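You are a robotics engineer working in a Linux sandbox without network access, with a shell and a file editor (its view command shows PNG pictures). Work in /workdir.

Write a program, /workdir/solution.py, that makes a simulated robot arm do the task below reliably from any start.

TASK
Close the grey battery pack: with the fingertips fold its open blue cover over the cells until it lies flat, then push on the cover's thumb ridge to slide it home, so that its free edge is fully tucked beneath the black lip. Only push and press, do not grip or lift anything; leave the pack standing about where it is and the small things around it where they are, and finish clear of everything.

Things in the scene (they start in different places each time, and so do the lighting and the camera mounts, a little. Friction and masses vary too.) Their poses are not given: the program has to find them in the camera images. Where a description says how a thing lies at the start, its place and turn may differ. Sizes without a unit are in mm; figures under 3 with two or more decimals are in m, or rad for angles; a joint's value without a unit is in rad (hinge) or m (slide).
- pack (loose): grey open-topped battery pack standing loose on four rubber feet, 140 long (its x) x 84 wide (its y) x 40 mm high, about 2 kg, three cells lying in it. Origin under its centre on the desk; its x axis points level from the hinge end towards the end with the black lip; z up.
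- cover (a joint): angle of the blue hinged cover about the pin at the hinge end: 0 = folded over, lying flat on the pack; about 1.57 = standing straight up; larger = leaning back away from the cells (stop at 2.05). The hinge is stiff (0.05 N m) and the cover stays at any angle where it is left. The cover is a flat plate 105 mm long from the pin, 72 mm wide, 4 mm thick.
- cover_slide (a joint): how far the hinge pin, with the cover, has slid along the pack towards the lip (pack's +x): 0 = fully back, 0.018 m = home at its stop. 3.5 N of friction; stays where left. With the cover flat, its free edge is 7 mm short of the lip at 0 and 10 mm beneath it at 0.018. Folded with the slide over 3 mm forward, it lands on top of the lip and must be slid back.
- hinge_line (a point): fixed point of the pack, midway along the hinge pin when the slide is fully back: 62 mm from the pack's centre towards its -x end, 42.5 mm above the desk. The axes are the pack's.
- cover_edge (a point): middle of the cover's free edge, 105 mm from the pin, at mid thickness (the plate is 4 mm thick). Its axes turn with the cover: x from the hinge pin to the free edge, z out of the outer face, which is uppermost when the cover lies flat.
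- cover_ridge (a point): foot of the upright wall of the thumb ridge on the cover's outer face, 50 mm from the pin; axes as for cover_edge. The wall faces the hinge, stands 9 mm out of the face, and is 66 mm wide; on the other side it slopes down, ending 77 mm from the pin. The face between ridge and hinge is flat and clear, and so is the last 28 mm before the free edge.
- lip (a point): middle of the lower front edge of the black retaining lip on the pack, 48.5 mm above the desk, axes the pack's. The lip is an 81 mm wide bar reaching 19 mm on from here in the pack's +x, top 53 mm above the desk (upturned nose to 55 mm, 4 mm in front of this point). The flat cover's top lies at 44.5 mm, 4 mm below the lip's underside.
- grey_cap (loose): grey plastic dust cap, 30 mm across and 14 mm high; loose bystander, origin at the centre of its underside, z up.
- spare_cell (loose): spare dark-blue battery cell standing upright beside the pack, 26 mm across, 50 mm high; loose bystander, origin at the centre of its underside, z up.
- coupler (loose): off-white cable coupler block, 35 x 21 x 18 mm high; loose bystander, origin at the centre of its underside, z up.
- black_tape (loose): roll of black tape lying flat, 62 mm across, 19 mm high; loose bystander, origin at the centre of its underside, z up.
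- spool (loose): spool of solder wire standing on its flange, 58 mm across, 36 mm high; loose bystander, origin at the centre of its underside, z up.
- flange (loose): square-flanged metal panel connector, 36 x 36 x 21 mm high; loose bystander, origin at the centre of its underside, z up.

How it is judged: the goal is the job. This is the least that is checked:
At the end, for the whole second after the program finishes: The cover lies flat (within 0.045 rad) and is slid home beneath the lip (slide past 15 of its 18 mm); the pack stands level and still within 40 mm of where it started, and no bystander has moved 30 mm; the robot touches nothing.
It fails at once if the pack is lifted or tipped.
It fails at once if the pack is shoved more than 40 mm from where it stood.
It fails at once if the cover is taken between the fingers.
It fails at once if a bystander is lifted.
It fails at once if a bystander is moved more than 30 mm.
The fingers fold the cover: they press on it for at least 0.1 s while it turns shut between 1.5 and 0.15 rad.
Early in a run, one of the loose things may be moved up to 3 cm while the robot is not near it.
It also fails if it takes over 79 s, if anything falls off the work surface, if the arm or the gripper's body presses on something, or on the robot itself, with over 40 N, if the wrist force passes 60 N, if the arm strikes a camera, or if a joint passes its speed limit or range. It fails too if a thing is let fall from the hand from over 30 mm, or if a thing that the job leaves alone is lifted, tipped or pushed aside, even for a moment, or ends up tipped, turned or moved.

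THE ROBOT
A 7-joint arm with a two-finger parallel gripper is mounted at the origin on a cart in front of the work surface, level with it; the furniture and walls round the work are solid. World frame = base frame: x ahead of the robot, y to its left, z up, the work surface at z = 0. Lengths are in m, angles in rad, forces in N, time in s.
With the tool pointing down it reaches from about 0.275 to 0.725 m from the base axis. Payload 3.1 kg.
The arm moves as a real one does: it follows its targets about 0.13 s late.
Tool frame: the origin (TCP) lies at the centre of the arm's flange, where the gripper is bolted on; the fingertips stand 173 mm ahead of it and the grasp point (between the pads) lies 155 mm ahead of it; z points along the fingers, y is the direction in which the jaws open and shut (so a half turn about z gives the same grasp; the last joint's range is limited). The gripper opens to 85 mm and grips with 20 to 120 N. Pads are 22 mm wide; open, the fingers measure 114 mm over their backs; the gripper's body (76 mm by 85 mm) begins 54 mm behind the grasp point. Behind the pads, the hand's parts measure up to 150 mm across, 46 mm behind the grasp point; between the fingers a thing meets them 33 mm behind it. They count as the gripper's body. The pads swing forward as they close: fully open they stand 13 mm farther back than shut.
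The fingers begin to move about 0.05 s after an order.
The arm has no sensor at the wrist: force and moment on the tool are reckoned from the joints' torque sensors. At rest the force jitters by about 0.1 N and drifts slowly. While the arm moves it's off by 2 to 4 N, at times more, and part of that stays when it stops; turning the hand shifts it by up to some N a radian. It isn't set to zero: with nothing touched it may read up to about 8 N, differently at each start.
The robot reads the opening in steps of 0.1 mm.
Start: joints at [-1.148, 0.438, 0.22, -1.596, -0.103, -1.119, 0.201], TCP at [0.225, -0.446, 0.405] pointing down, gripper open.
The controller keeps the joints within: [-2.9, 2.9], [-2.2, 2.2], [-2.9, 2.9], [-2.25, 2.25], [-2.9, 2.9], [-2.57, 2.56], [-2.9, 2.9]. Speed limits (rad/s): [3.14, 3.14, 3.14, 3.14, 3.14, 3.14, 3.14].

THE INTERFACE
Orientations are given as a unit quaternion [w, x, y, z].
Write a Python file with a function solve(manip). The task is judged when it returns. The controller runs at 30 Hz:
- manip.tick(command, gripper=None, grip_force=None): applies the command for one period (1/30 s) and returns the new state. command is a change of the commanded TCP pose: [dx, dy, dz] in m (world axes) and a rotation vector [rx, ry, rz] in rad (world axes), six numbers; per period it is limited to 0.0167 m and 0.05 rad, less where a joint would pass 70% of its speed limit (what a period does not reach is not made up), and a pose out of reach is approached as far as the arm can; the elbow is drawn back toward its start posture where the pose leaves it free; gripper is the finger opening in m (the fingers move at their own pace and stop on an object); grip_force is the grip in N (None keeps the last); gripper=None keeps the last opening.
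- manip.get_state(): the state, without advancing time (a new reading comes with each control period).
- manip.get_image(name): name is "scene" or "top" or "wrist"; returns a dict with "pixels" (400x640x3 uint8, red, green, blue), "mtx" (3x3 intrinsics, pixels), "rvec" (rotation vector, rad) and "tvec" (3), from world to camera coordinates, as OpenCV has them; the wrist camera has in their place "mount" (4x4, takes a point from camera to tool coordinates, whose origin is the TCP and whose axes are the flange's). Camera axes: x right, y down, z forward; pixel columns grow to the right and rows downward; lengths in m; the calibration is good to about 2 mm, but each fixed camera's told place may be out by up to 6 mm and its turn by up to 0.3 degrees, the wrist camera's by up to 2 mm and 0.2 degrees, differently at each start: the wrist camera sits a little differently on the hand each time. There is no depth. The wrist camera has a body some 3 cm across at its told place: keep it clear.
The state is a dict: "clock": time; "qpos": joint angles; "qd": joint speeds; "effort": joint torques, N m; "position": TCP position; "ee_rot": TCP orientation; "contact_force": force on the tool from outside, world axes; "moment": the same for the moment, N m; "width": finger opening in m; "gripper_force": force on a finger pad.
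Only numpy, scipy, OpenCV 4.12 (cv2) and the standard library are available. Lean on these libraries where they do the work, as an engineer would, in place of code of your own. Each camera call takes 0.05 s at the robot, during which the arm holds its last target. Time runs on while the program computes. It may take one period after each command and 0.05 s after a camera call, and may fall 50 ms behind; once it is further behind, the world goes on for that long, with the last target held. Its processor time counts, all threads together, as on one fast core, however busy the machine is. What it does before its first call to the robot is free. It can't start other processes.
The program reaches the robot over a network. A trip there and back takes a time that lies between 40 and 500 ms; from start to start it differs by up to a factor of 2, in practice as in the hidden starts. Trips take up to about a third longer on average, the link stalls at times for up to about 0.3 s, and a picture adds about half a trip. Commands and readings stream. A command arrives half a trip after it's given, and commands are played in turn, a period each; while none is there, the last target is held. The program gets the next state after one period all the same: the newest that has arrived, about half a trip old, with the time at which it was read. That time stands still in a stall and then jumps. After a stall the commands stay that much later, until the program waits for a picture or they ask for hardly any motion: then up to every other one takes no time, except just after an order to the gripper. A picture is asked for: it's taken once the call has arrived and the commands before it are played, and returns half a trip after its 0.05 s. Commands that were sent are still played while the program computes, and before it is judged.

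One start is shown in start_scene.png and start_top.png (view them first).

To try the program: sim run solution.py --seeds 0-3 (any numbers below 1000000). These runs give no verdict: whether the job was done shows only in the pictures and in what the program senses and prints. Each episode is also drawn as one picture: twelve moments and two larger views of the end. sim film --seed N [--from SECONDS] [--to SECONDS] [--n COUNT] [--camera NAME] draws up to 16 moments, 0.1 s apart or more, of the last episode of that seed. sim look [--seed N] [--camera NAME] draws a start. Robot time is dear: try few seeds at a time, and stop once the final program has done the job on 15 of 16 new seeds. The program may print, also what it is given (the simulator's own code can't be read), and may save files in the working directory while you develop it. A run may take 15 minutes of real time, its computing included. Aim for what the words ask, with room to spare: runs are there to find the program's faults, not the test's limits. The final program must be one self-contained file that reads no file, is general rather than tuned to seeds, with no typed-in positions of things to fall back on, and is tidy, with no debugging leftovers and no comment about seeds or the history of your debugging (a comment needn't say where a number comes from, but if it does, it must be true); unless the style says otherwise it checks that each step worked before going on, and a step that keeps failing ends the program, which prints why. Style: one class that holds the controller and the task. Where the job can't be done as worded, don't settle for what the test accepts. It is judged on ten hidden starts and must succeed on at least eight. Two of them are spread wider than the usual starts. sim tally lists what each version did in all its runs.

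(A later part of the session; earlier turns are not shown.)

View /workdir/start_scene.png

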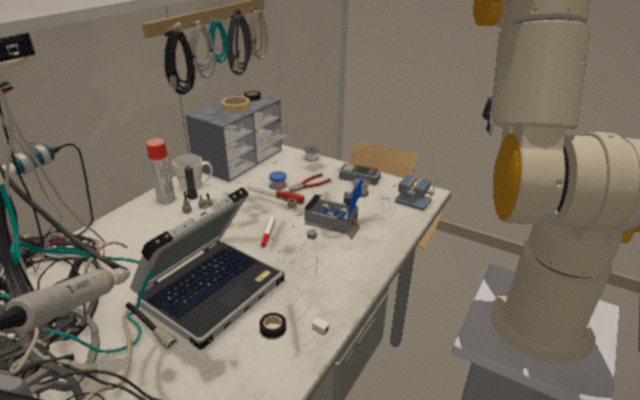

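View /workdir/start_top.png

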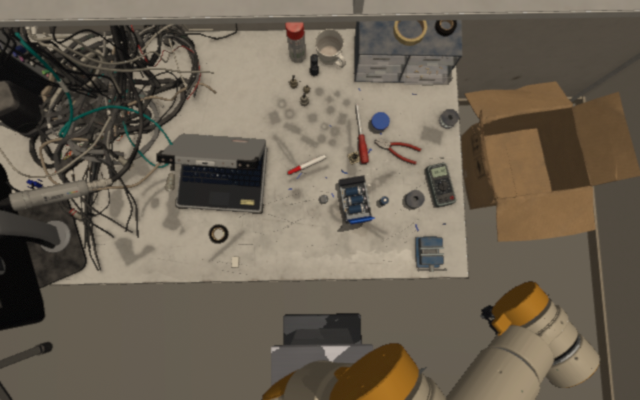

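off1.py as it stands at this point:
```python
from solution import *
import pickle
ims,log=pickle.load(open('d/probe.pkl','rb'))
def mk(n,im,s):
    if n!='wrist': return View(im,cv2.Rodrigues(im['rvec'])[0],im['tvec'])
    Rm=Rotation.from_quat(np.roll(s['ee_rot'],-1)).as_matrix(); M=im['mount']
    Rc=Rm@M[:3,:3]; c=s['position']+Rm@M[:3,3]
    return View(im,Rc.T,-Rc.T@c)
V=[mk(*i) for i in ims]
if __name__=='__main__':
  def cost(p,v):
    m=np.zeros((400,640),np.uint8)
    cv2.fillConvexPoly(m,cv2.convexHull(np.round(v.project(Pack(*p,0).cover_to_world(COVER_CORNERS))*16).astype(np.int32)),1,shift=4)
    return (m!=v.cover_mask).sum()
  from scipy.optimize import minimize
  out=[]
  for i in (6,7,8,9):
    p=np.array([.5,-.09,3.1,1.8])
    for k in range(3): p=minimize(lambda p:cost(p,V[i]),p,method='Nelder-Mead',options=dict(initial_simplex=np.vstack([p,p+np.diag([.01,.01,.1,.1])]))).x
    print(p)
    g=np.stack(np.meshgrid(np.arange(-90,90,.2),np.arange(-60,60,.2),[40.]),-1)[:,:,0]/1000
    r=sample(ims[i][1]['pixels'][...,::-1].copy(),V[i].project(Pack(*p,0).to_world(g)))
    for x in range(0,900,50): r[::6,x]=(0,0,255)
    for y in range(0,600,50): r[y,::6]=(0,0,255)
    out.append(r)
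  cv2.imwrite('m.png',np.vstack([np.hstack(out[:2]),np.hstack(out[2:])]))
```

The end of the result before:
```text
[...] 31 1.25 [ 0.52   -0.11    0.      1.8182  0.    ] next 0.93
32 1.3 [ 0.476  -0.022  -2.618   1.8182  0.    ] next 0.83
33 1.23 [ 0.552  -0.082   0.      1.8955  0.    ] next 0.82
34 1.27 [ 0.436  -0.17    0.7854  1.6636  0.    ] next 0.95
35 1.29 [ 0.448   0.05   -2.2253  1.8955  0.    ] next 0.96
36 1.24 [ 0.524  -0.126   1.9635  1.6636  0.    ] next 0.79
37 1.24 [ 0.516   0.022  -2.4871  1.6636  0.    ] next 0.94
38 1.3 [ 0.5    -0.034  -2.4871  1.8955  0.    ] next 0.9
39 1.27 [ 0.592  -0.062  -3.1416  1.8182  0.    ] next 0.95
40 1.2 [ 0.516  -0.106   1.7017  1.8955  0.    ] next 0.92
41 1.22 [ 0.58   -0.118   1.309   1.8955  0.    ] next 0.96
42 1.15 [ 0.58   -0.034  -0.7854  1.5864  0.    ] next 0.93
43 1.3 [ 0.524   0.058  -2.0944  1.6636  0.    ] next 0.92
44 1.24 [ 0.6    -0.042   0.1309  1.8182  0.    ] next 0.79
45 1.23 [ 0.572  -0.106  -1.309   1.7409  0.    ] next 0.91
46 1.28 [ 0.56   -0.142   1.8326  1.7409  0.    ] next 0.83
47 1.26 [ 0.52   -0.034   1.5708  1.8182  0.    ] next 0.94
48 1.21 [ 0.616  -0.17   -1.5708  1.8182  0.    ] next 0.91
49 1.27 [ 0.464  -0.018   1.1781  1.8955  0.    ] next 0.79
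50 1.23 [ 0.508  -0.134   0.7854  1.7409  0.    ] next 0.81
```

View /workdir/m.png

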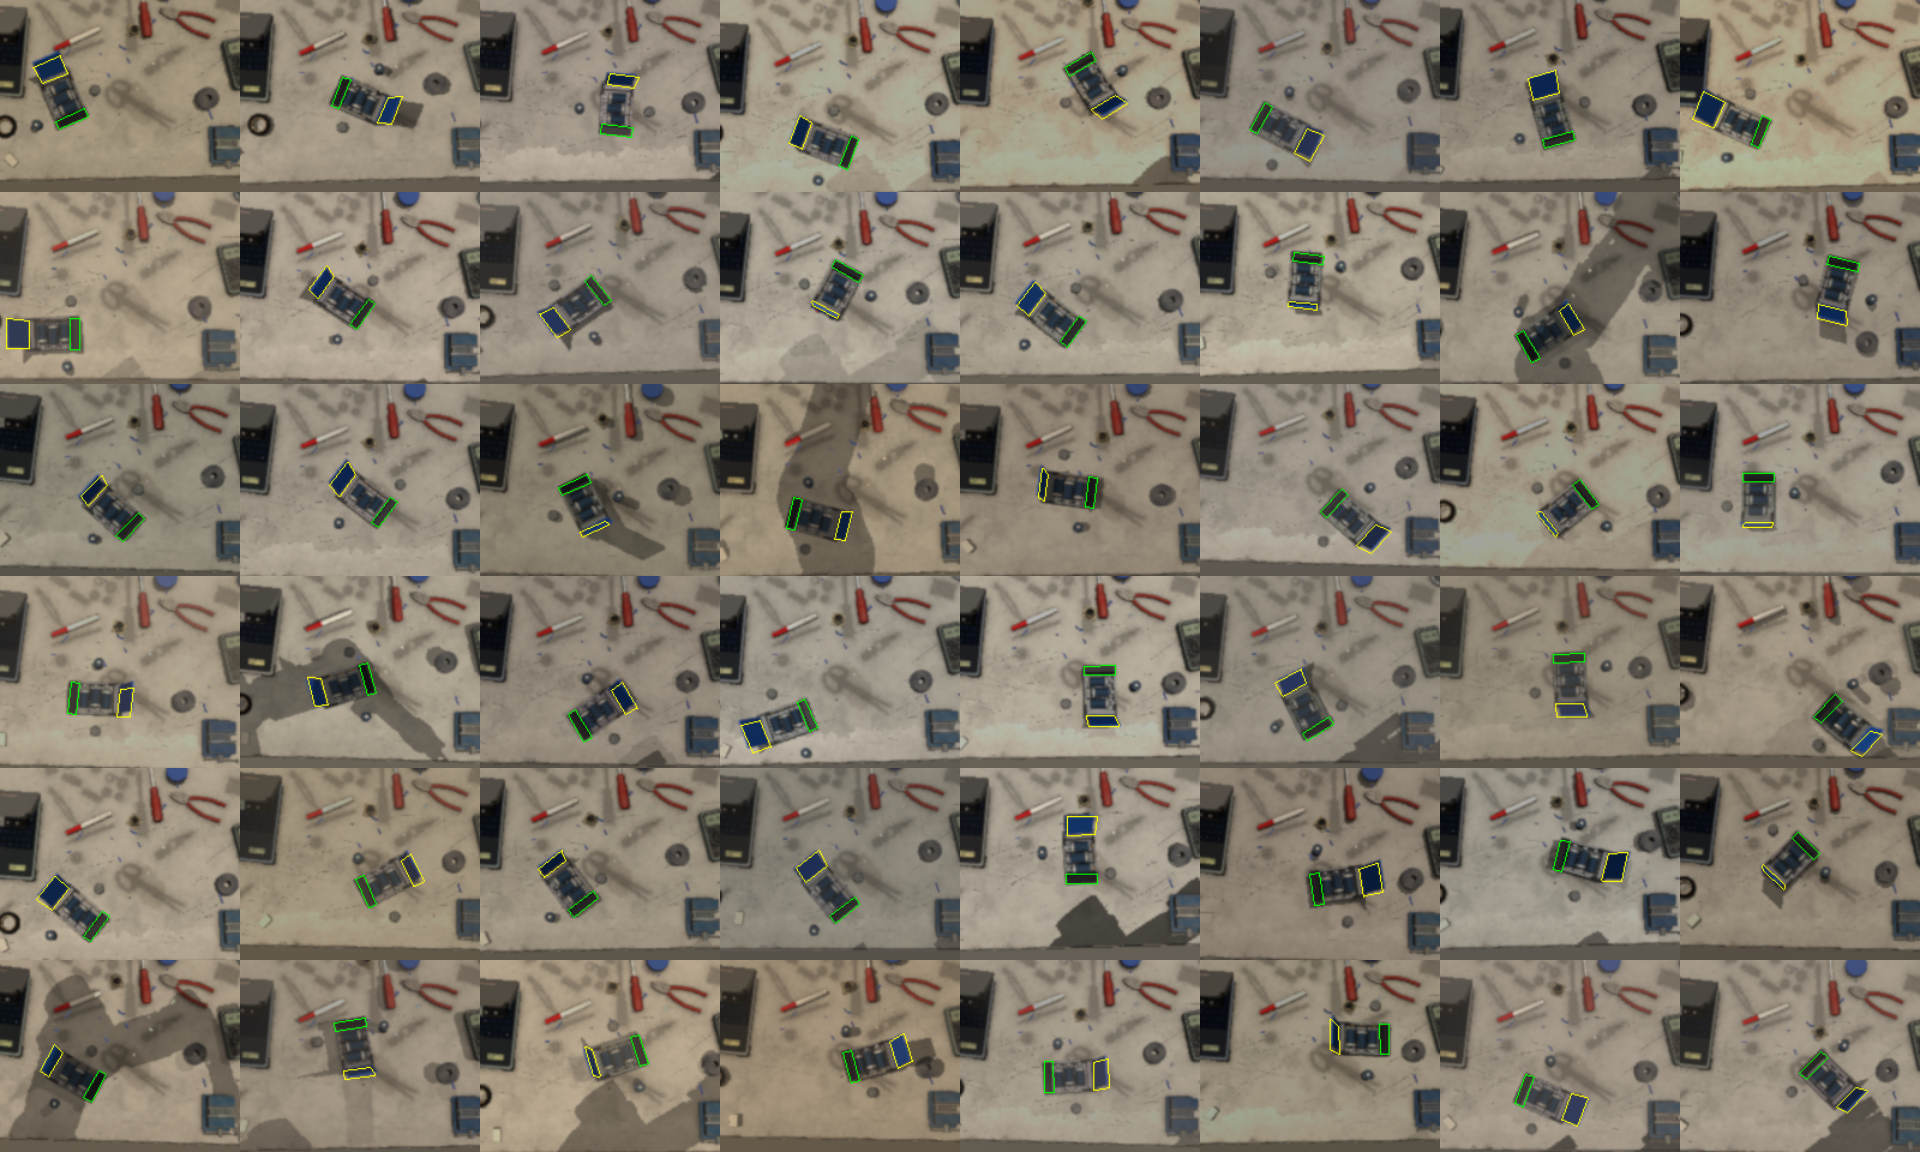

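```bash
cd /workdir; cat > wrap.txt <<'E'


_solve = solve
def solve(manip):
    import pickle, os
    class W:
        log=[]; ims=[]
        def get_state(s): return manip.get_state()
        def tick(s,c,**k):
            st=manip.tick(c,**k); s.log.append((np.array(c),st))
            if s.ims and s.ims[-1][2] is None: s.ims[-1][2]=st
            return st
        def get_image(s,n):
            im=manip.get_image(n); s.ims.append([n,im,None]); return im
    w=W()
    try: _solve(w)
    finally:
        k=len(os.listdir('d')); name=f'd/r{k:03d}_{abs(w.ims[0][1]["tvec"][0])*1e6:.0f}.pkl'
        pickle.dump((w.ims,w.log),open(name,'wb')); print(name)
E
cat solution.py wrap.txt > dev.py; sim run dev.py --seeds 7
cat > show.py <<'E'
import sys,pickle,glob
from off1 import *
np.set_printoptions(precision=2,suppress=True,linewidth=200)
def load(k): return pickle.load(open(glob.glob(f'd/r{int(k):03d}*')[0],'rb'))
def trace(k,t0,t1,yaw,step=3):
    ims,log=load(k); cmd=np.cumsum([c[:3] for c,s in log],0)+log[0][1]['position']
    Z=Rotation.from_euler('z',-yaw)
    for i,(c,s) in enumerate(log):
        if t0<s['clock']<t1 and i%step==0:
            tip=s['position']+Rotation.from_quat(np.roll(s['ee_rot'],-1)).apply([0,0,.173])
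            print(f"{s['clock']:.2f}",Z.apply(cmd[i]-[0,0,.173])*1e3,Z.apply(tip)*1e3,Z.apply(s['contact_force']))
E
```

```text
seed 7: ran (31.56 s, 0.75 s of it while the program computed)
  peaks (forces smoothed over 0.04 s; joint_speed as a share of its limit): {'wrist_N': 10.84, 'joint_speed': 0.33}
  printed:
    1.3145472 [ 0.512  -0.062  -2.8798  1.9727  0.    ]
    4.9667 [ 5.1190e-01 -6.1900e-02 -2.8759e+00  1.9664e+00  3.0000e-04] 0.647887323943662 [ 0.00083833 -0.00347912  0.00206362]
    6.6167 [ 0.5116 -0.062  -2.8768  1.967   0.    ] 0.7846153846153846 [-0.0001742   0.00046002 -0.00013144]
    touch 14.2
    [ 0.48658882 -0.06886792  0.04274795] [ 0.48662604 -0.06881858  0.04241865] [-3.19925262  0.94801583  8.57587259]
    19.325 [ 5.1240e-01 -6.2200e-02 -2.8777e+00 -4.0000e-02  1.9000e-03] 0.8354430379746836 [ 0.00018769 -0.00054404  0.00031003]
    slide 22.4333
    [ 0.51561004 -0.06073529  0.04752001] [ 0.51332477 -0.06198266  0.0475    ] [ 8.68990218  3.9064122  -4.04364127]
    29.8833 [ 0.5122 -0.0623 -2.8738  0.0076  0.0199] 0.759493670886076 [-0.00011291  0.00026362 -0.00017901]
    d/r001_18143.pkl
seed 7 drawn, picture: /workdir/pics/film_2_7.png
1 run
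```

```bash
cd /workdir; cat >> show.py <<'E'
def draw(im,v,p,z=3,w=300,h=260):
    b=cv2.resize(im['pixels'][...,::-1],None,fx=z,fy=z,interpolation=cv2.INTER_CUBIC)
    for e,tw in ((cover_edges(v,p,2),p.cover_to_world),(lip_edges(v,p,2),p.to_world)):
        for q,r in zip(v.project(tw(e.points)),e.pixels):
            cv2.circle(b,tuple(((q+.5)*z).astype(int)),1,(0,255,0),-1); cv2.circle(b,tuple(((r+.5)*z).astype(int)),1,(0,0,255),-1)
    return b[:h*z,(320-w//2)*z:(320+w//2)*z]
E
python -c "
from show import *
trace(1,9,29,-2.877,4)
ims,log=load(1); g=Pack(.512,-.062,-2.88,1,0); o=[]
for i in (3,6,8):
    v=mk(*ims[i]); p,a=fit_pack(v,g); o.append(draw(ims[i][1],v,p,w=320))
o.append(cv2.resize(ims[7][1]['pixels'][140:400,160:480,::-1],None,fx=3,fy=3))
cv2.imwrite('m.png',np.vstack([np.hstack(o[:2]),np.hstack(o[2:])]))
"
```

View /workdir/m.png

View /workdir/pics/film_2_7.png

```text
9.05 [-609.54  191.67  152.36] [-607.49  193.47  186.16] [ 2.72 -1.32  0.35]
9.22 [-609.54  191.67  141.77] [-610.43  196.48  176.49] [2.09 0.59 1.43]
9.33 [-609.54  191.67  131.18] [-609.58  194.85  166.63] [2.65 0.7  0.49]
9.47 [-609.54  191.67  120.58] [-609.54  194.09  155.74] [2.93 0.   2.25]
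9.63 [-609.54  191.67  114.4 ] [-609.56  193.82  142.5 ] [2.32 0.19 1.9 ]
9.74 [-606.96  191.67  115.48] [-609.53  193.7   133.83] [3.76 0.74 1.14]
9.89 [-599.96  191.67  119.28] [-609.31  193.55  122.13] [2.06 0.17 0.87]
10.01 [-592.66  191.67  122.5 ] [-608.89  193.37  116.5 ] [ 1.53 -0.25  1.36]
10.13 [-585.17  191.68  125.22] [-606.95  192.94  115.09] [ 0.37 -0.14  1.32]
10.28 [-577.5   191.68  127.36] [-598.44  193.06  117.66] [ 1.25  0.01 -0.62]
10.42 [-569.69  191.68  128.98] [-592.69  193.63  123.78] [ 0.9  -0.14 -0.87]
10.57 [-561.8   191.68  130.04] [-584.37  193.63  127.31] [ 0.81 -0.08 -0.56]
10.69 [-553.84  191.68  130.55] [-577.27  193.67  129.45] [-0.03  0.48  1.35]
10.82 [-545.88  191.69  130.49] [-569.36  193.67  131.04] [ 0.43 -0.17  0.86]
10.96 [-537.94  191.69  129.72] [-561.4   193.66  132.04] [ 0.08 -0.27  0.32]
11.09 [-530.12  191.69  128.24] [-553.44  193.66  132.52] [0.23 0.37 0.33]
11.22 [-522.44  191.69  126.1 ] [-546.02  193.67  132.45] [0.96 0.49 0.94]
11.34 [-514.99  191.69  123.26] [-538.56  193.68  131.75] [0.02 1.8  0.74]
11.37 [-507.82  191.7   119.79] [-537.09  193.68  131.54] [0.06 1.79 0.61]
11.63 [-500.98  191.7   115.71] [-521.57  193.67  127.76] [0.46 1.54 1.33]
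11.76 [-494.55  191.7   111.01] [-518.4   193.67  126.74] [0.84 1.   0.81]
11.87 [-488.43  191.7   105.9 ] [-518.33  193.44  126.19] [0.89 0.43 0.98]
12.03 [-482.16  191.7   100.99] [-509.    193.63  122.2 ] [ 0.32  0.71 -0.01]
12.15 [-476.34  191.7    95.54] [-503.07  193.67  118.97] [0.75 0.88 0.92]
12.28 [-471.01  191.7    89.62] [-496.59  193.72  114.55] [0.16 0.6  1.07]
12.41 [-466.23  191.71   83.24] [-490.75  193.71  109.8 ] [ 2.02 -0.07  1.21]
12.56 [-461.98  191.71   76.5 ] [-483.91  193.65  104.27] [ 1.34 -0.42  0.79]
12.68 [-458.35  191.71   69.41] [-478.62  193.83  100.01] [-0.1  -1.17  1.3 ]
12.82 [-455.28  191.71   62.05] [-473.97  194.25   95.96] [0.78 0.22 0.85]
12.96 [-452.93  191.71   54.44] [-468.72  194.24   89.09] [2.19 0.07 1.65]
13.09 [-451.83  191.71   47.07] [-463.54  193.88   80.99] [ 2.27 -0.2   1.73]
13.22 [-451.71  191.71   45.58] [-459.53  193.75   73.46] [1.62 0.97 1.25]
13.34 [-451.71  191.71   45.58] [-456.61  193.7    66.92] [2.02 0.4  1.08]
13.49 [-451.71  191.71   45.58] [-453.61  193.68   58.35] [1.4  0.37 2.1 ]
14.23 [-451.71  191.71   45.53] [-450.54  193.26   47.05] [3.17 0.84 0.33]
14.37 [-451.71  191.71   45.13] [-451.18  193.5    47.27] [3.39 0.8  0.3 ]
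14.50 [-451.71  191.71   44.73] [-451.38  193.6    47.36] [3.46 0.79 0.41]
14.63 [-451.71  191.71   44.33] [-451.53  193.74   47.37] [ 3.61  0.77 -0.24]
14.77 [-451.71  191.71   43.93] [-451.29  193.57   46.85] [ 3.33  1.05 -0.07]
14.90 [-451.71  191.71   43.53] [-451.57  193.61   46.47] [3.28 1.55 0.21]
15.03 [-451.71  191.71   43.13] [-451.59  193.64   46.12] [3.19 1.53 0.06]
15.16 [-451.71  191.71   42.73] [-451.62  193.64   45.73] [2.88 1.44 0.27]
15.30 [-451.71  191.71   42.33] [-451.62  193.66   45.32] [2.89 1.59 0.36]
15.43 [-451.71  191.71   41.93] [-451.62  193.68   44.97] [3.22 1.38 0.95]
15.57 [-451.71  191.71   41.53] [-451.63  193.69   44.61] [3.73 1.01 2.85]
15.70 [-451.71  191.71   41.13] [-451.62  193.69   44.27] [3.97 0.97 4.18]
15.82 [-451.71  191.71   40.73] [-451.62  193.69   43.95] [4.21 0.12 5.44]
15.93 [-451.71  191.71   40.53] [-451.62  193.7    43.61] [ 4.41 -0.35  7.08]
16.10 [-451.71  191.71   40.53] [-451.63  193.7    43.22] [ 4.77 -0.57  8.84]
16.22 [-451.71  191.71   40.53] [-451.63  193.71   42.94] [ 4.81 -1.06  9.69]
16.75 [-451.71  191.71   40.97] [-451.65  193.72   42.75] [ 5.17 -1.24 10.65]
16.92 [-451.71  191.71   47.04] [-451.65  193.72   42.75] [ 5.14 -1.21 10.58]
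17.06 [-451.71  191.71   60.05] [-451.65  193.71   42.75] [ 5.07 -1.19 10.39]
17.20 [-451.71  191.71   75.66] [-451.67  193.67   42.81] [5.44 0.33 8.54]
17.32 [-451.71  191.71   91.27] [-450.33  193.16   48.07] [ 4.    0.44 -1.19]
17.46 [-451.71  191.71  106.89] [-450.48  193.3    61.86] [ 2.86  0.53 -2.18]
17.60 [-451.71  191.71  122.5 ] [-452.66  191.97   79.96] [ 2.42 -0.65 -0.5 ]
17.73 [-451.71  191.71  133.78] [-452.15  193.     95.04] [ 3.04  0.72 -1.5 ]
17.88 [-451.71  191.71  138.11] [-451.75  193.55  112.56] [ 2.72  0.22 -1.42]
17.99 [-447.16  191.71  138.11] [-451.89  193.82  125.83] [2.8  0.81 0.04]
18.12 [-438.07  191.71  138.11] [-452.2   193.99  135.92] [ 2.44  0.37 -0.67]
18.25 [-428.98  191.72  138.11] [-451.71  193.8   139.59] [ 3.18  0.84 -0.69]
18.40 [-420.34  191.72  138.11] [-447.86  192.25  140.57] [1.8  0.99 0.24]
18.52 [-417.61  191.72  138.11] [-437.76  192.7   140.05] [ 1.55 -0.06 -0.74]
18.66 [-417.61  191.72  138.11] [-428.56  193.41  140.3 ] [1.69 0.58 0.08]
18.78 [-417.61  191.72  138.11] [-420.7   193.58  140.32] [ 1.07  0.44 -0.24]
19.32 [-417.61  191.72  138.11] [-417.63  194.27  140.31] [ 0.81  0.63 -0.66]
19.45 [-417.66  191.2   137.8 ] [-417.62  194.27  140.31] [ 0.83  0.65 -0.68]
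19.58 [-420.96  191.21  135.41] [-417.24  194.17  140.13] [ 1.08  0.44 -0.88]
19.73 [-429.54  191.25  129.2 ] [-417.18  194.24  140.15] [ 1.19  0.16 -0.88]
19.87 [-440.1   191.3   121.55] [-417.18  194.27  140.15] [ 1.25  0.16 -0.91]
20.00 [-450.66  191.34  113.91] [-418.52  193.62  137.78] [ 3.64 -0.14  0.68]
20.15 [-461.22  191.39  106.26] [-429.46  194.28  130.08] [3.25 0.2  0.72]
20.27 [-471.78  191.44   98.61] [-439.13  193.23  122.92] [2.6  0.31 0.2 ]
20.42 [-482.34  191.48   90.97] [-450.5   193.25  115.07] [3.57 0.46 1.51]
20.51 [-492.9   191.53   83.32] [-457.97  193.21  109.82] [3.31 0.83 1.49]
20.68 [-502.47  191.57   76.39] [-471.99  193.29   99.83] [3.76 0.6  1.02]
20.81 [-507.09  191.59   73.04] [-482.33  193.4    92.7 ] [ 2.96 -0.5   0.66]
20.95 [-507.42  191.59   70.18] [-494.46  193.57   84.6 ] [ 2.99 -0.14  0.92]
21.06 [-507.42  191.59   64.95] [-502.1   193.41   78.85] [4.09 0.67 0.37]
21.22 [-507.42  191.59   59.71] [-506.94  193.37   74.59] [3.54 1.23 1.84]
21.34 [-507.42  191.59   54.47] [-506.32  193.42   72.44] [3.26 0.73 1.37]
21.48 [-507.42  191.59   49.23] [-508.52  193.05   67.36] [2.77 0.05 1.46]
21.62 [-507.42  191.59   45.3 ] [-509.93  192.53   62.09] [1.94 0.22 0.62]
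21.74 [-507.42  191.59   45.3 ] [-508.33  192.91   56.64] [2.02 0.28 1.19]
21.83 [-507.42  191.59   45.3 ] [-507.87  193.23   52.94] [1.66 0.25 1.11]
22.01 [-507.42  191.59   45.3 ] [-507.12  193.15   47.35] [1.54 0.41 0.63]
22.58 [-506.76  191.59   45.3 ] [-507.03  193.33   47.  ] [ 1.85 -0.08  0.4 ]
22.72 [-505.7   191.59   45.3 ] [-507.03  193.33   47.  ] [ 1.53 -0.13  0.26]
22.81 [-504.64  191.59   45.3 ] [-507.06  193.34   47.03] [ 1.49 -0.07  0.31]
22.96 [-503.58  191.59   45.3 ] [-506.47  193.33   46.64] [1.69 0.21 0.65]
23.12 [-502.52  191.59   45.3 ] [-504.54  193.31   45.74] [1.65 0.07 0.82]
23.24 [-501.46  191.59   45.3 ] [-503.41  193.29   45.15] [ 0.97 -0.04  1.17]
23.38 [-500.4   191.59   45.3 ] [-502.49  193.54   45.72] [ 2.03 -0.21 -0.49]
23.50 [-499.34  191.59   45.3 ] [-502.2   193.63   46.59] [ 2.37 -0.23 -1.04]
23.63 [-498.28  191.59   45.3 ] [-501.36  193.36   46.96] [ 1.96 -0.19 -1.48]
23.77 [-497.22  191.59   45.3 ] [-500.39  193.23   47.09] [ 0.94  0.23 -1.13]
23.92 [-496.16  191.59   45.3 ] [-499.72  193.13   47.21] [-0.5   0.47 -2.48]
24.05 [-495.1   191.59   45.3 ] [-499.49  193.08   47.35] [-2.08  1.09 -3.9 ]
24.18 [-494.04  191.58   45.3 ] [-497.82  193.08   47.3 ] [-2.81  0.75 -2.63]
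24.32 [-492.97  191.58   45.3 ] [-496.5   193.07   47.29] [-2.43  0.52 -2.01]
24.45 [-491.91  191.58   45.3 ] [-495.31  193.06   47.27] [-1.9   1.21 -2.33]
24.57 [-490.85  191.58   45.3 ] [-494.23  193.05   47.25] [-1.79  1.45 -1.93]
24.72 [-489.79  191.58   45.3 ] [-493.06  193.03   47.24] [-1.68  1.85 -1.17]
24.85 [-488.73  191.58   45.3 ] [-491.98  193.02   47.24] [-2.17  2.15 -0.92]
24.98 [-487.67  191.58   45.3 ] [-490.91  193.01   47.23] [-2.79  2.44 -0.09]
25.11 [-486.61  191.58   45.3 ] [-489.83  193.13   47.21] [-2.23  1.68  0.24]
25.24 [-485.55  191.58   45.3 ] [-488.66  193.22   47.17] [-2.41  0.61  0.72]
25.38 [-484.49  191.58   45.3 ] [-487.51  193.27   47.17] [-2.73  0.16  1.14]
25.48 [-483.43  191.58   45.3 ] [-486.7   193.3    47.17] [-2.68  0.12  1.94]
25.63 [-482.37  191.58   45.3 ] [-485.49  193.33   47.16] [-2.02  0.16  1.46]
25.77 [-481.31  191.58   45.3 ] [-484.42  193.37   47.17] [-2.1  -0.07  1.19]
25.92 [-480.25  191.57   45.3 ] [-483.22  193.39   47.17] [-2.18 -0.64  0.5 ]
26.05 [-479.32  191.57   45.3 ] [-482.15  193.41   47.17] [-1.89 -0.59  0.55]
26.18 [-479.32  191.57   45.3 ] [-481.88  193.41   47.27] [-3.84 -0.9  -1.02]
26.31 [-479.32  191.57   45.3 ] [-481.82  193.39   47.37] [-6.03 -0.84 -2.51]
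26.44 [-479.32  191.57   45.3 ] [-481.79  193.4    47.49] [-7.84 -0.91 -3.33]
26.96 [-481.54  191.58   45.3 ] [-481.78  193.47   47.52] [-8.58 -1.19 -3.57]
27.09 [-485.1   191.58   45.3 ] [-481.78  193.47   47.52] [-8.59 -1.21 -3.56]
27.23 [-487.32  191.58   45.73] [-481.79  193.46   47.52] [-8.59 -1.21 -3.6 ]
27.38 [-487.32  191.58   51.73] [-481.93  193.64   47.73] [-4.25 -2.35 -3.52]
27.51 [-487.32  191.58   64.57] [-482.66  195.74   49.67] [ 2.8  -0.47 -0.44]
27.64 [-487.32  191.58   79.99] [-485.44  195.08   49.51] [ 2.97  0.41 -0.28]
27.77 [-487.32  191.58   95.41] [-483.63  193.24   50.84] [ 2.89  1.23 -1.46]
27.86 [-487.32  191.58  110.82] [-484.3   192.96   58.81] [ 2.55  0.4  -1.19]
28.04 [-487.32  191.58  125.81] [-487.14  193.63   82.64] [ 2.84 -0.05 -0.39]
28.18 [-487.32  191.58  135.23] [-487.07  193.69   99.2 ] [ 3.    0.48 -0.35]
28.29 [-486.81  191.58  137.8 ] [-487.03  193.67  111.65] [ 2.03 -0.11 -0.9 ]
28.42 [-479.65  191.58  137.8 ] [-487.31  193.76  125.72] [ 2.29  0.26 -0.68]
28.57 [-464.32  191.58  137.8 ] [-487.62  193.8   137.25] [ 2.28 -0.45 -0.27]
28.71 [-445.92  191.59  137.8 ] [-487.36  193.65  139.77] [ 1.95 -0.29 -1.38]
28.84 [-429.05  191.59  137.8 ] [-480.19  191.52  139.9 ] [ 0.09 -0.25 -0.08]
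28.97 [-419.85  191.59  137.8 ] [-464.4   192.36  139.67] [1.22 0.29 0.04]
```

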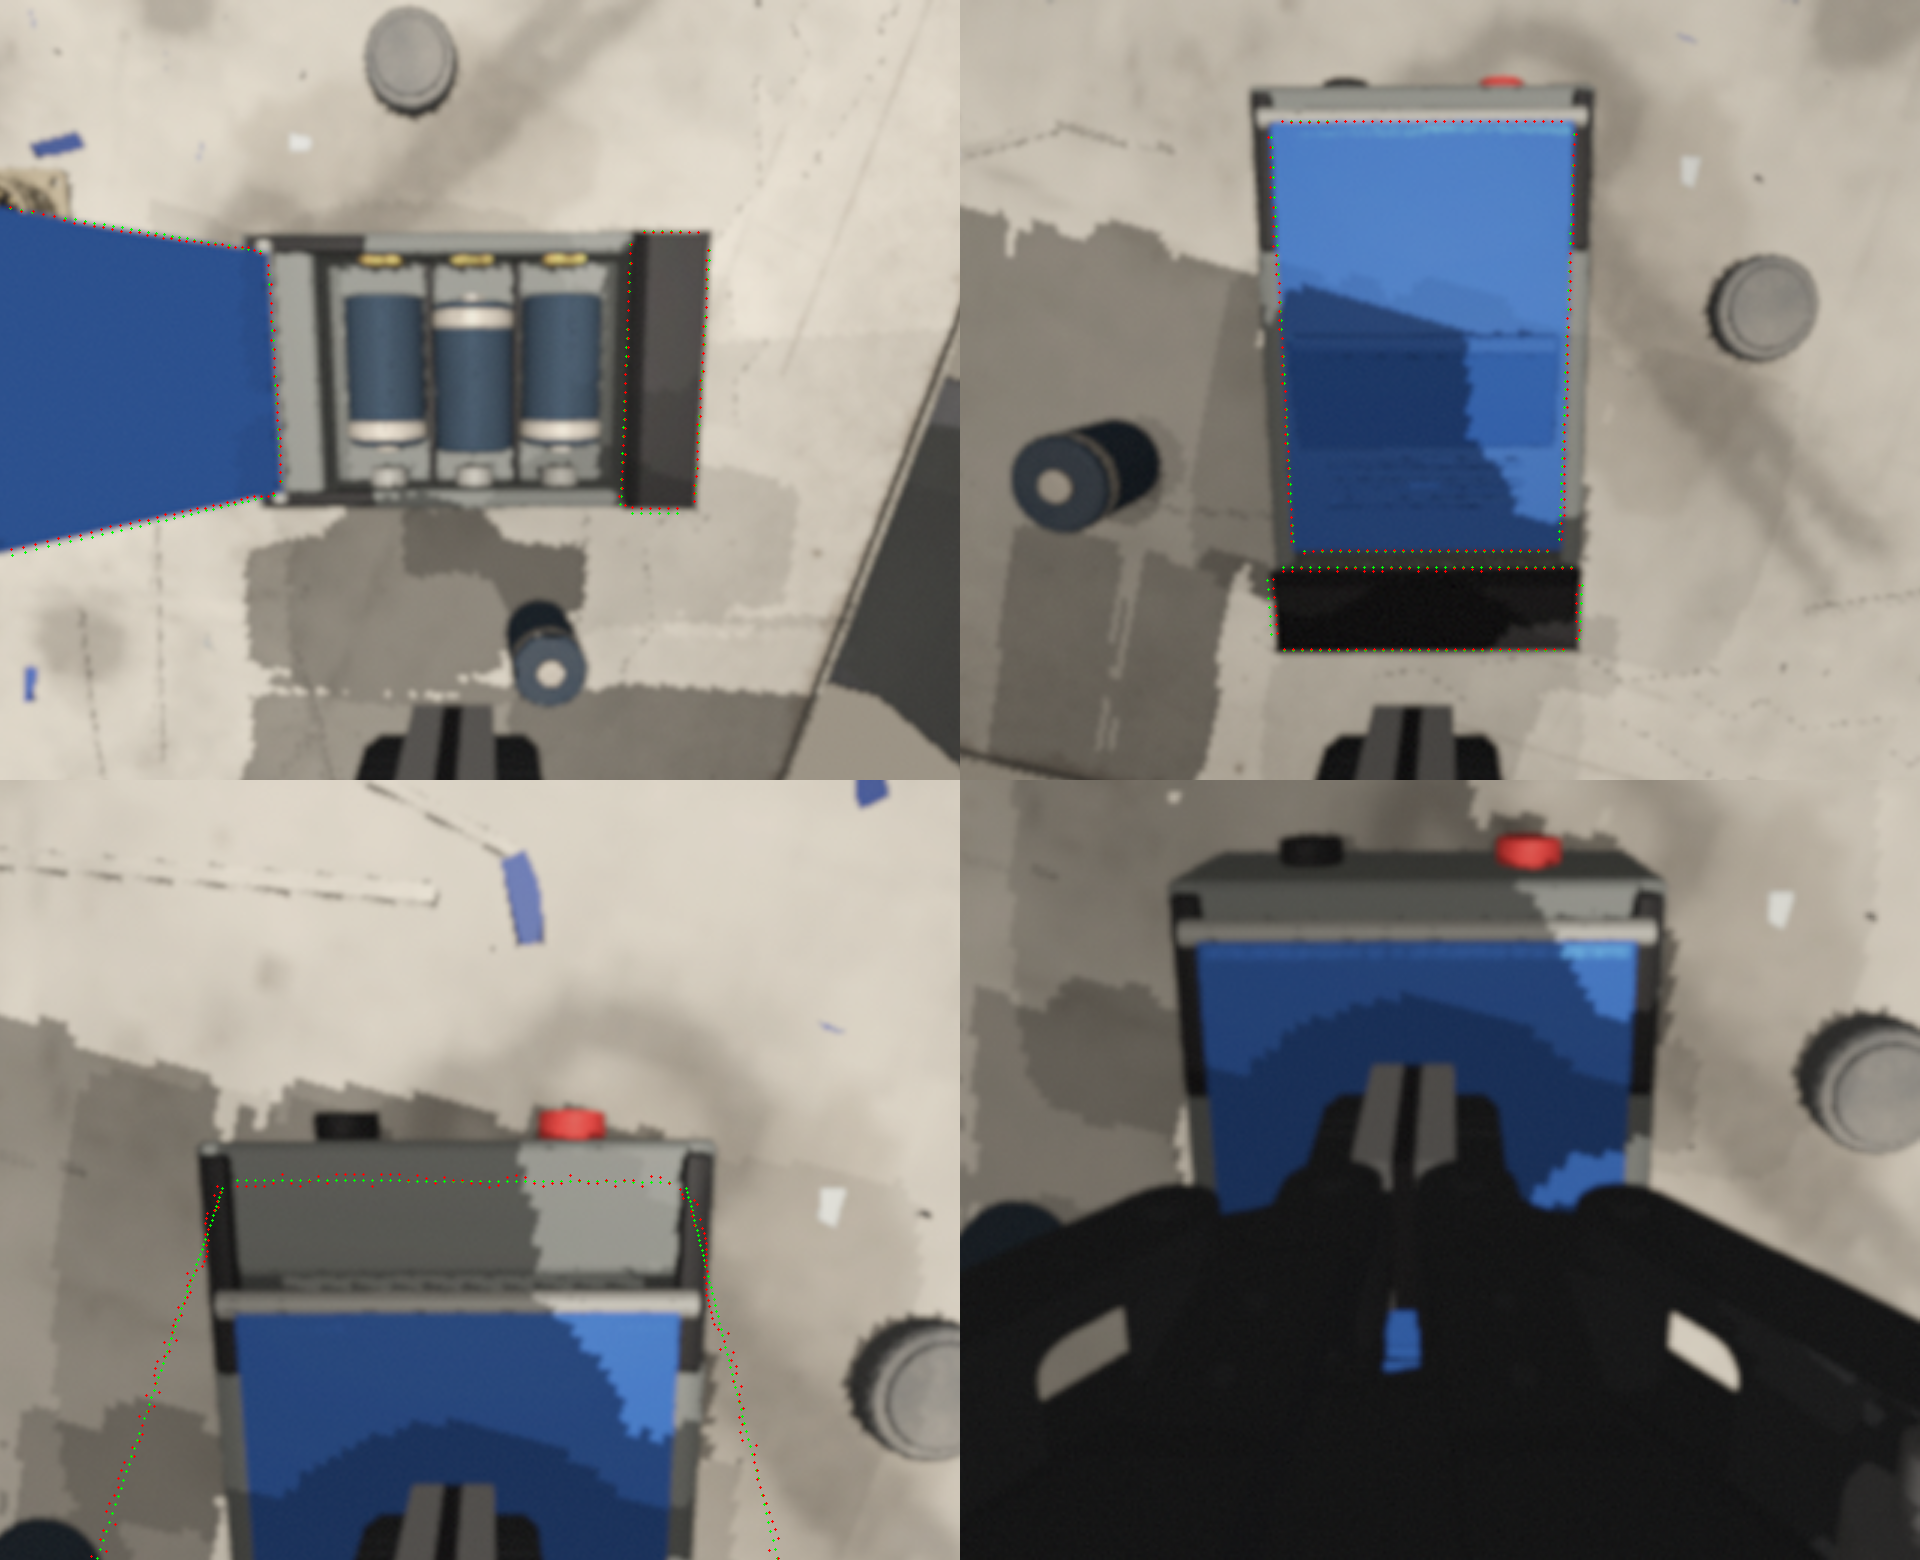

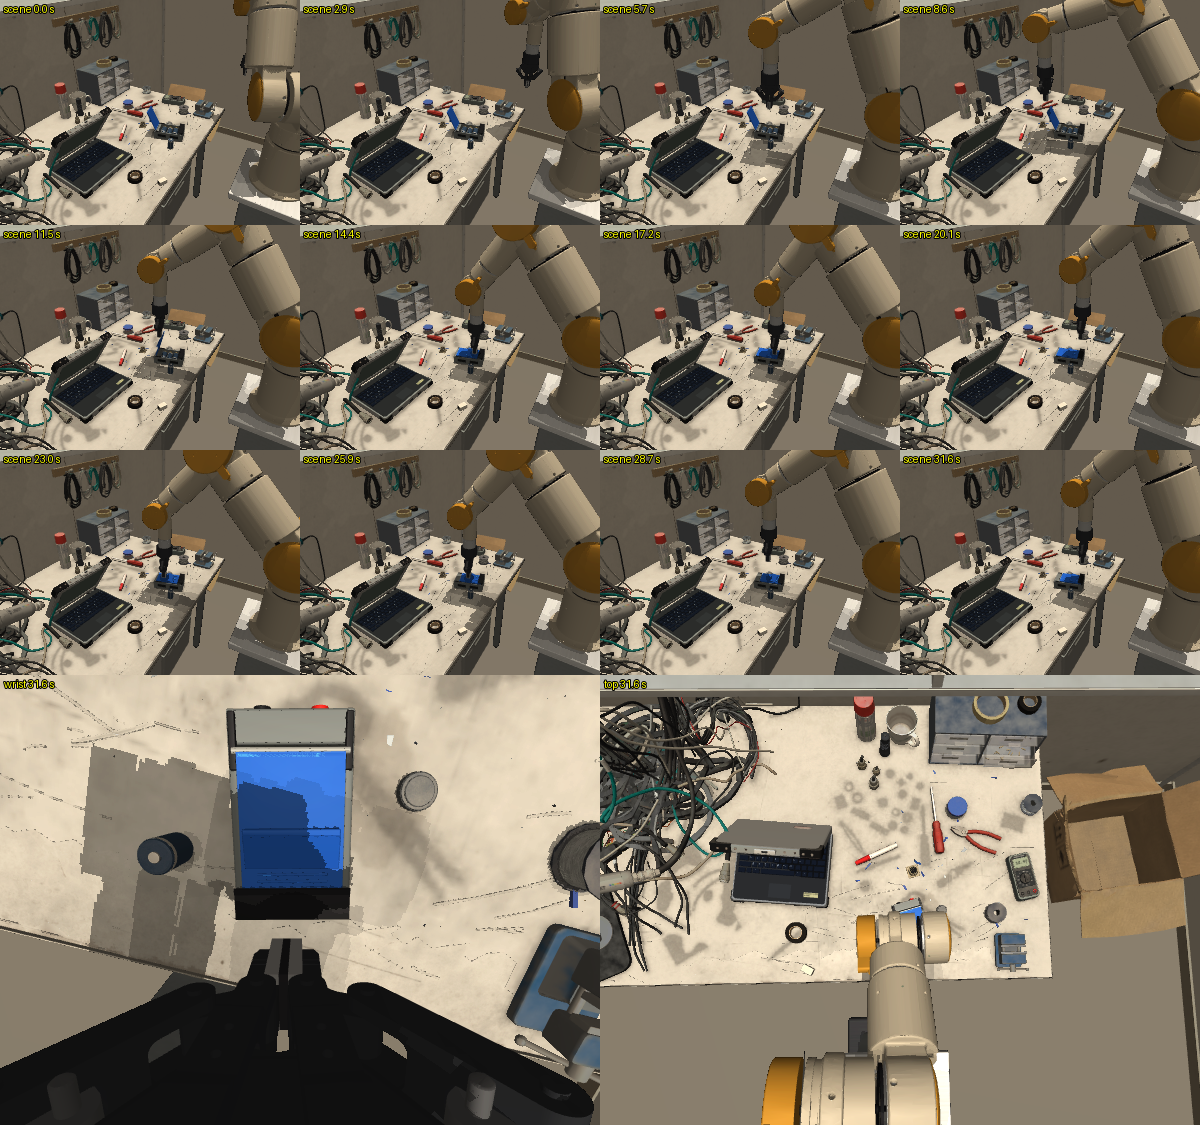

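```bash
cd /workdir; python -c "
from show import *
ims,log=load(1)
a=cv2.resize(ims[0][1]['pixels'][110:230,150:300,::-1],None,fx=6,fy=6,interpolation=cv2.INTER_CUBIC)
b=cv2.resize(ims[1][1]['pixels'][170:350,110:335,::-1],None,fx=4,fy=4,interpolation=cv2.INTER_CUBIC)
cv2.imwrite('m.png',np.hstack([a,b]))"
```

View /workdir/m.png

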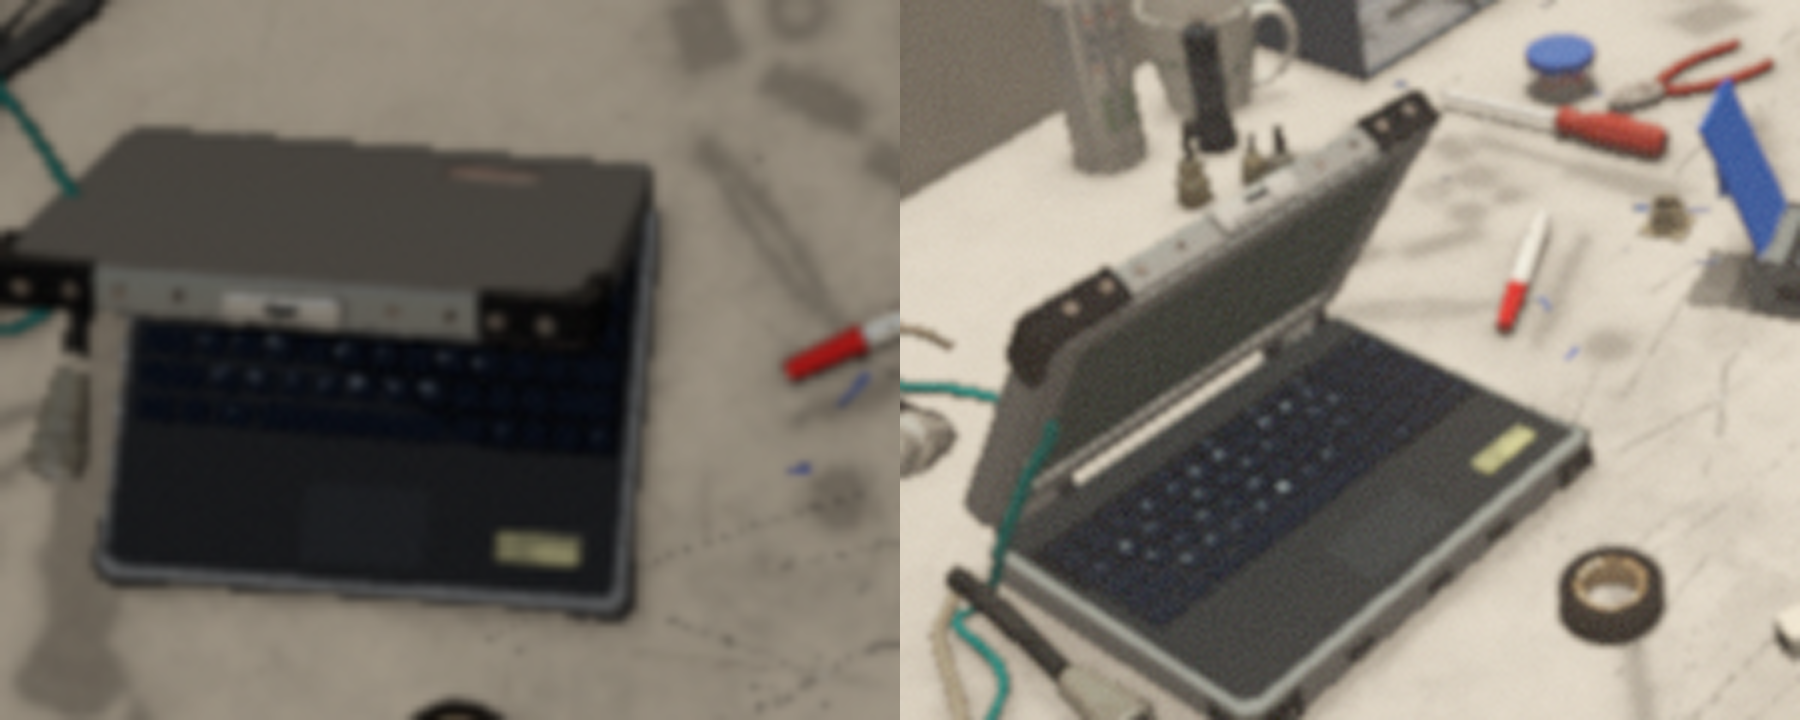

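```bash
cd /workdir; python -c "
from show import *
ims,log=load(1); a,b=mk(*ims[0]),mk(*ims[1])
P=lambda v:v.mtx@np.c_[v.rot,v.shift]
for p,q in (((605,345),(1440,115)),((600,295),(1420,92)),((630,605),(1588,432))):
  X=cv2.triangulatePoints(P(a),P(b),np.array([150+p[0]/6,110+p[1]/6]),np.array([110+(q[0]-900)/4,170+q[1]/4])); print((X[:3]/X[3]).T*1e3)
"
```

```text
[[670.39 170.19 208.77]]
[[688.3  169.34 219.53]]
[[571.35 181.02  19.71]]
```

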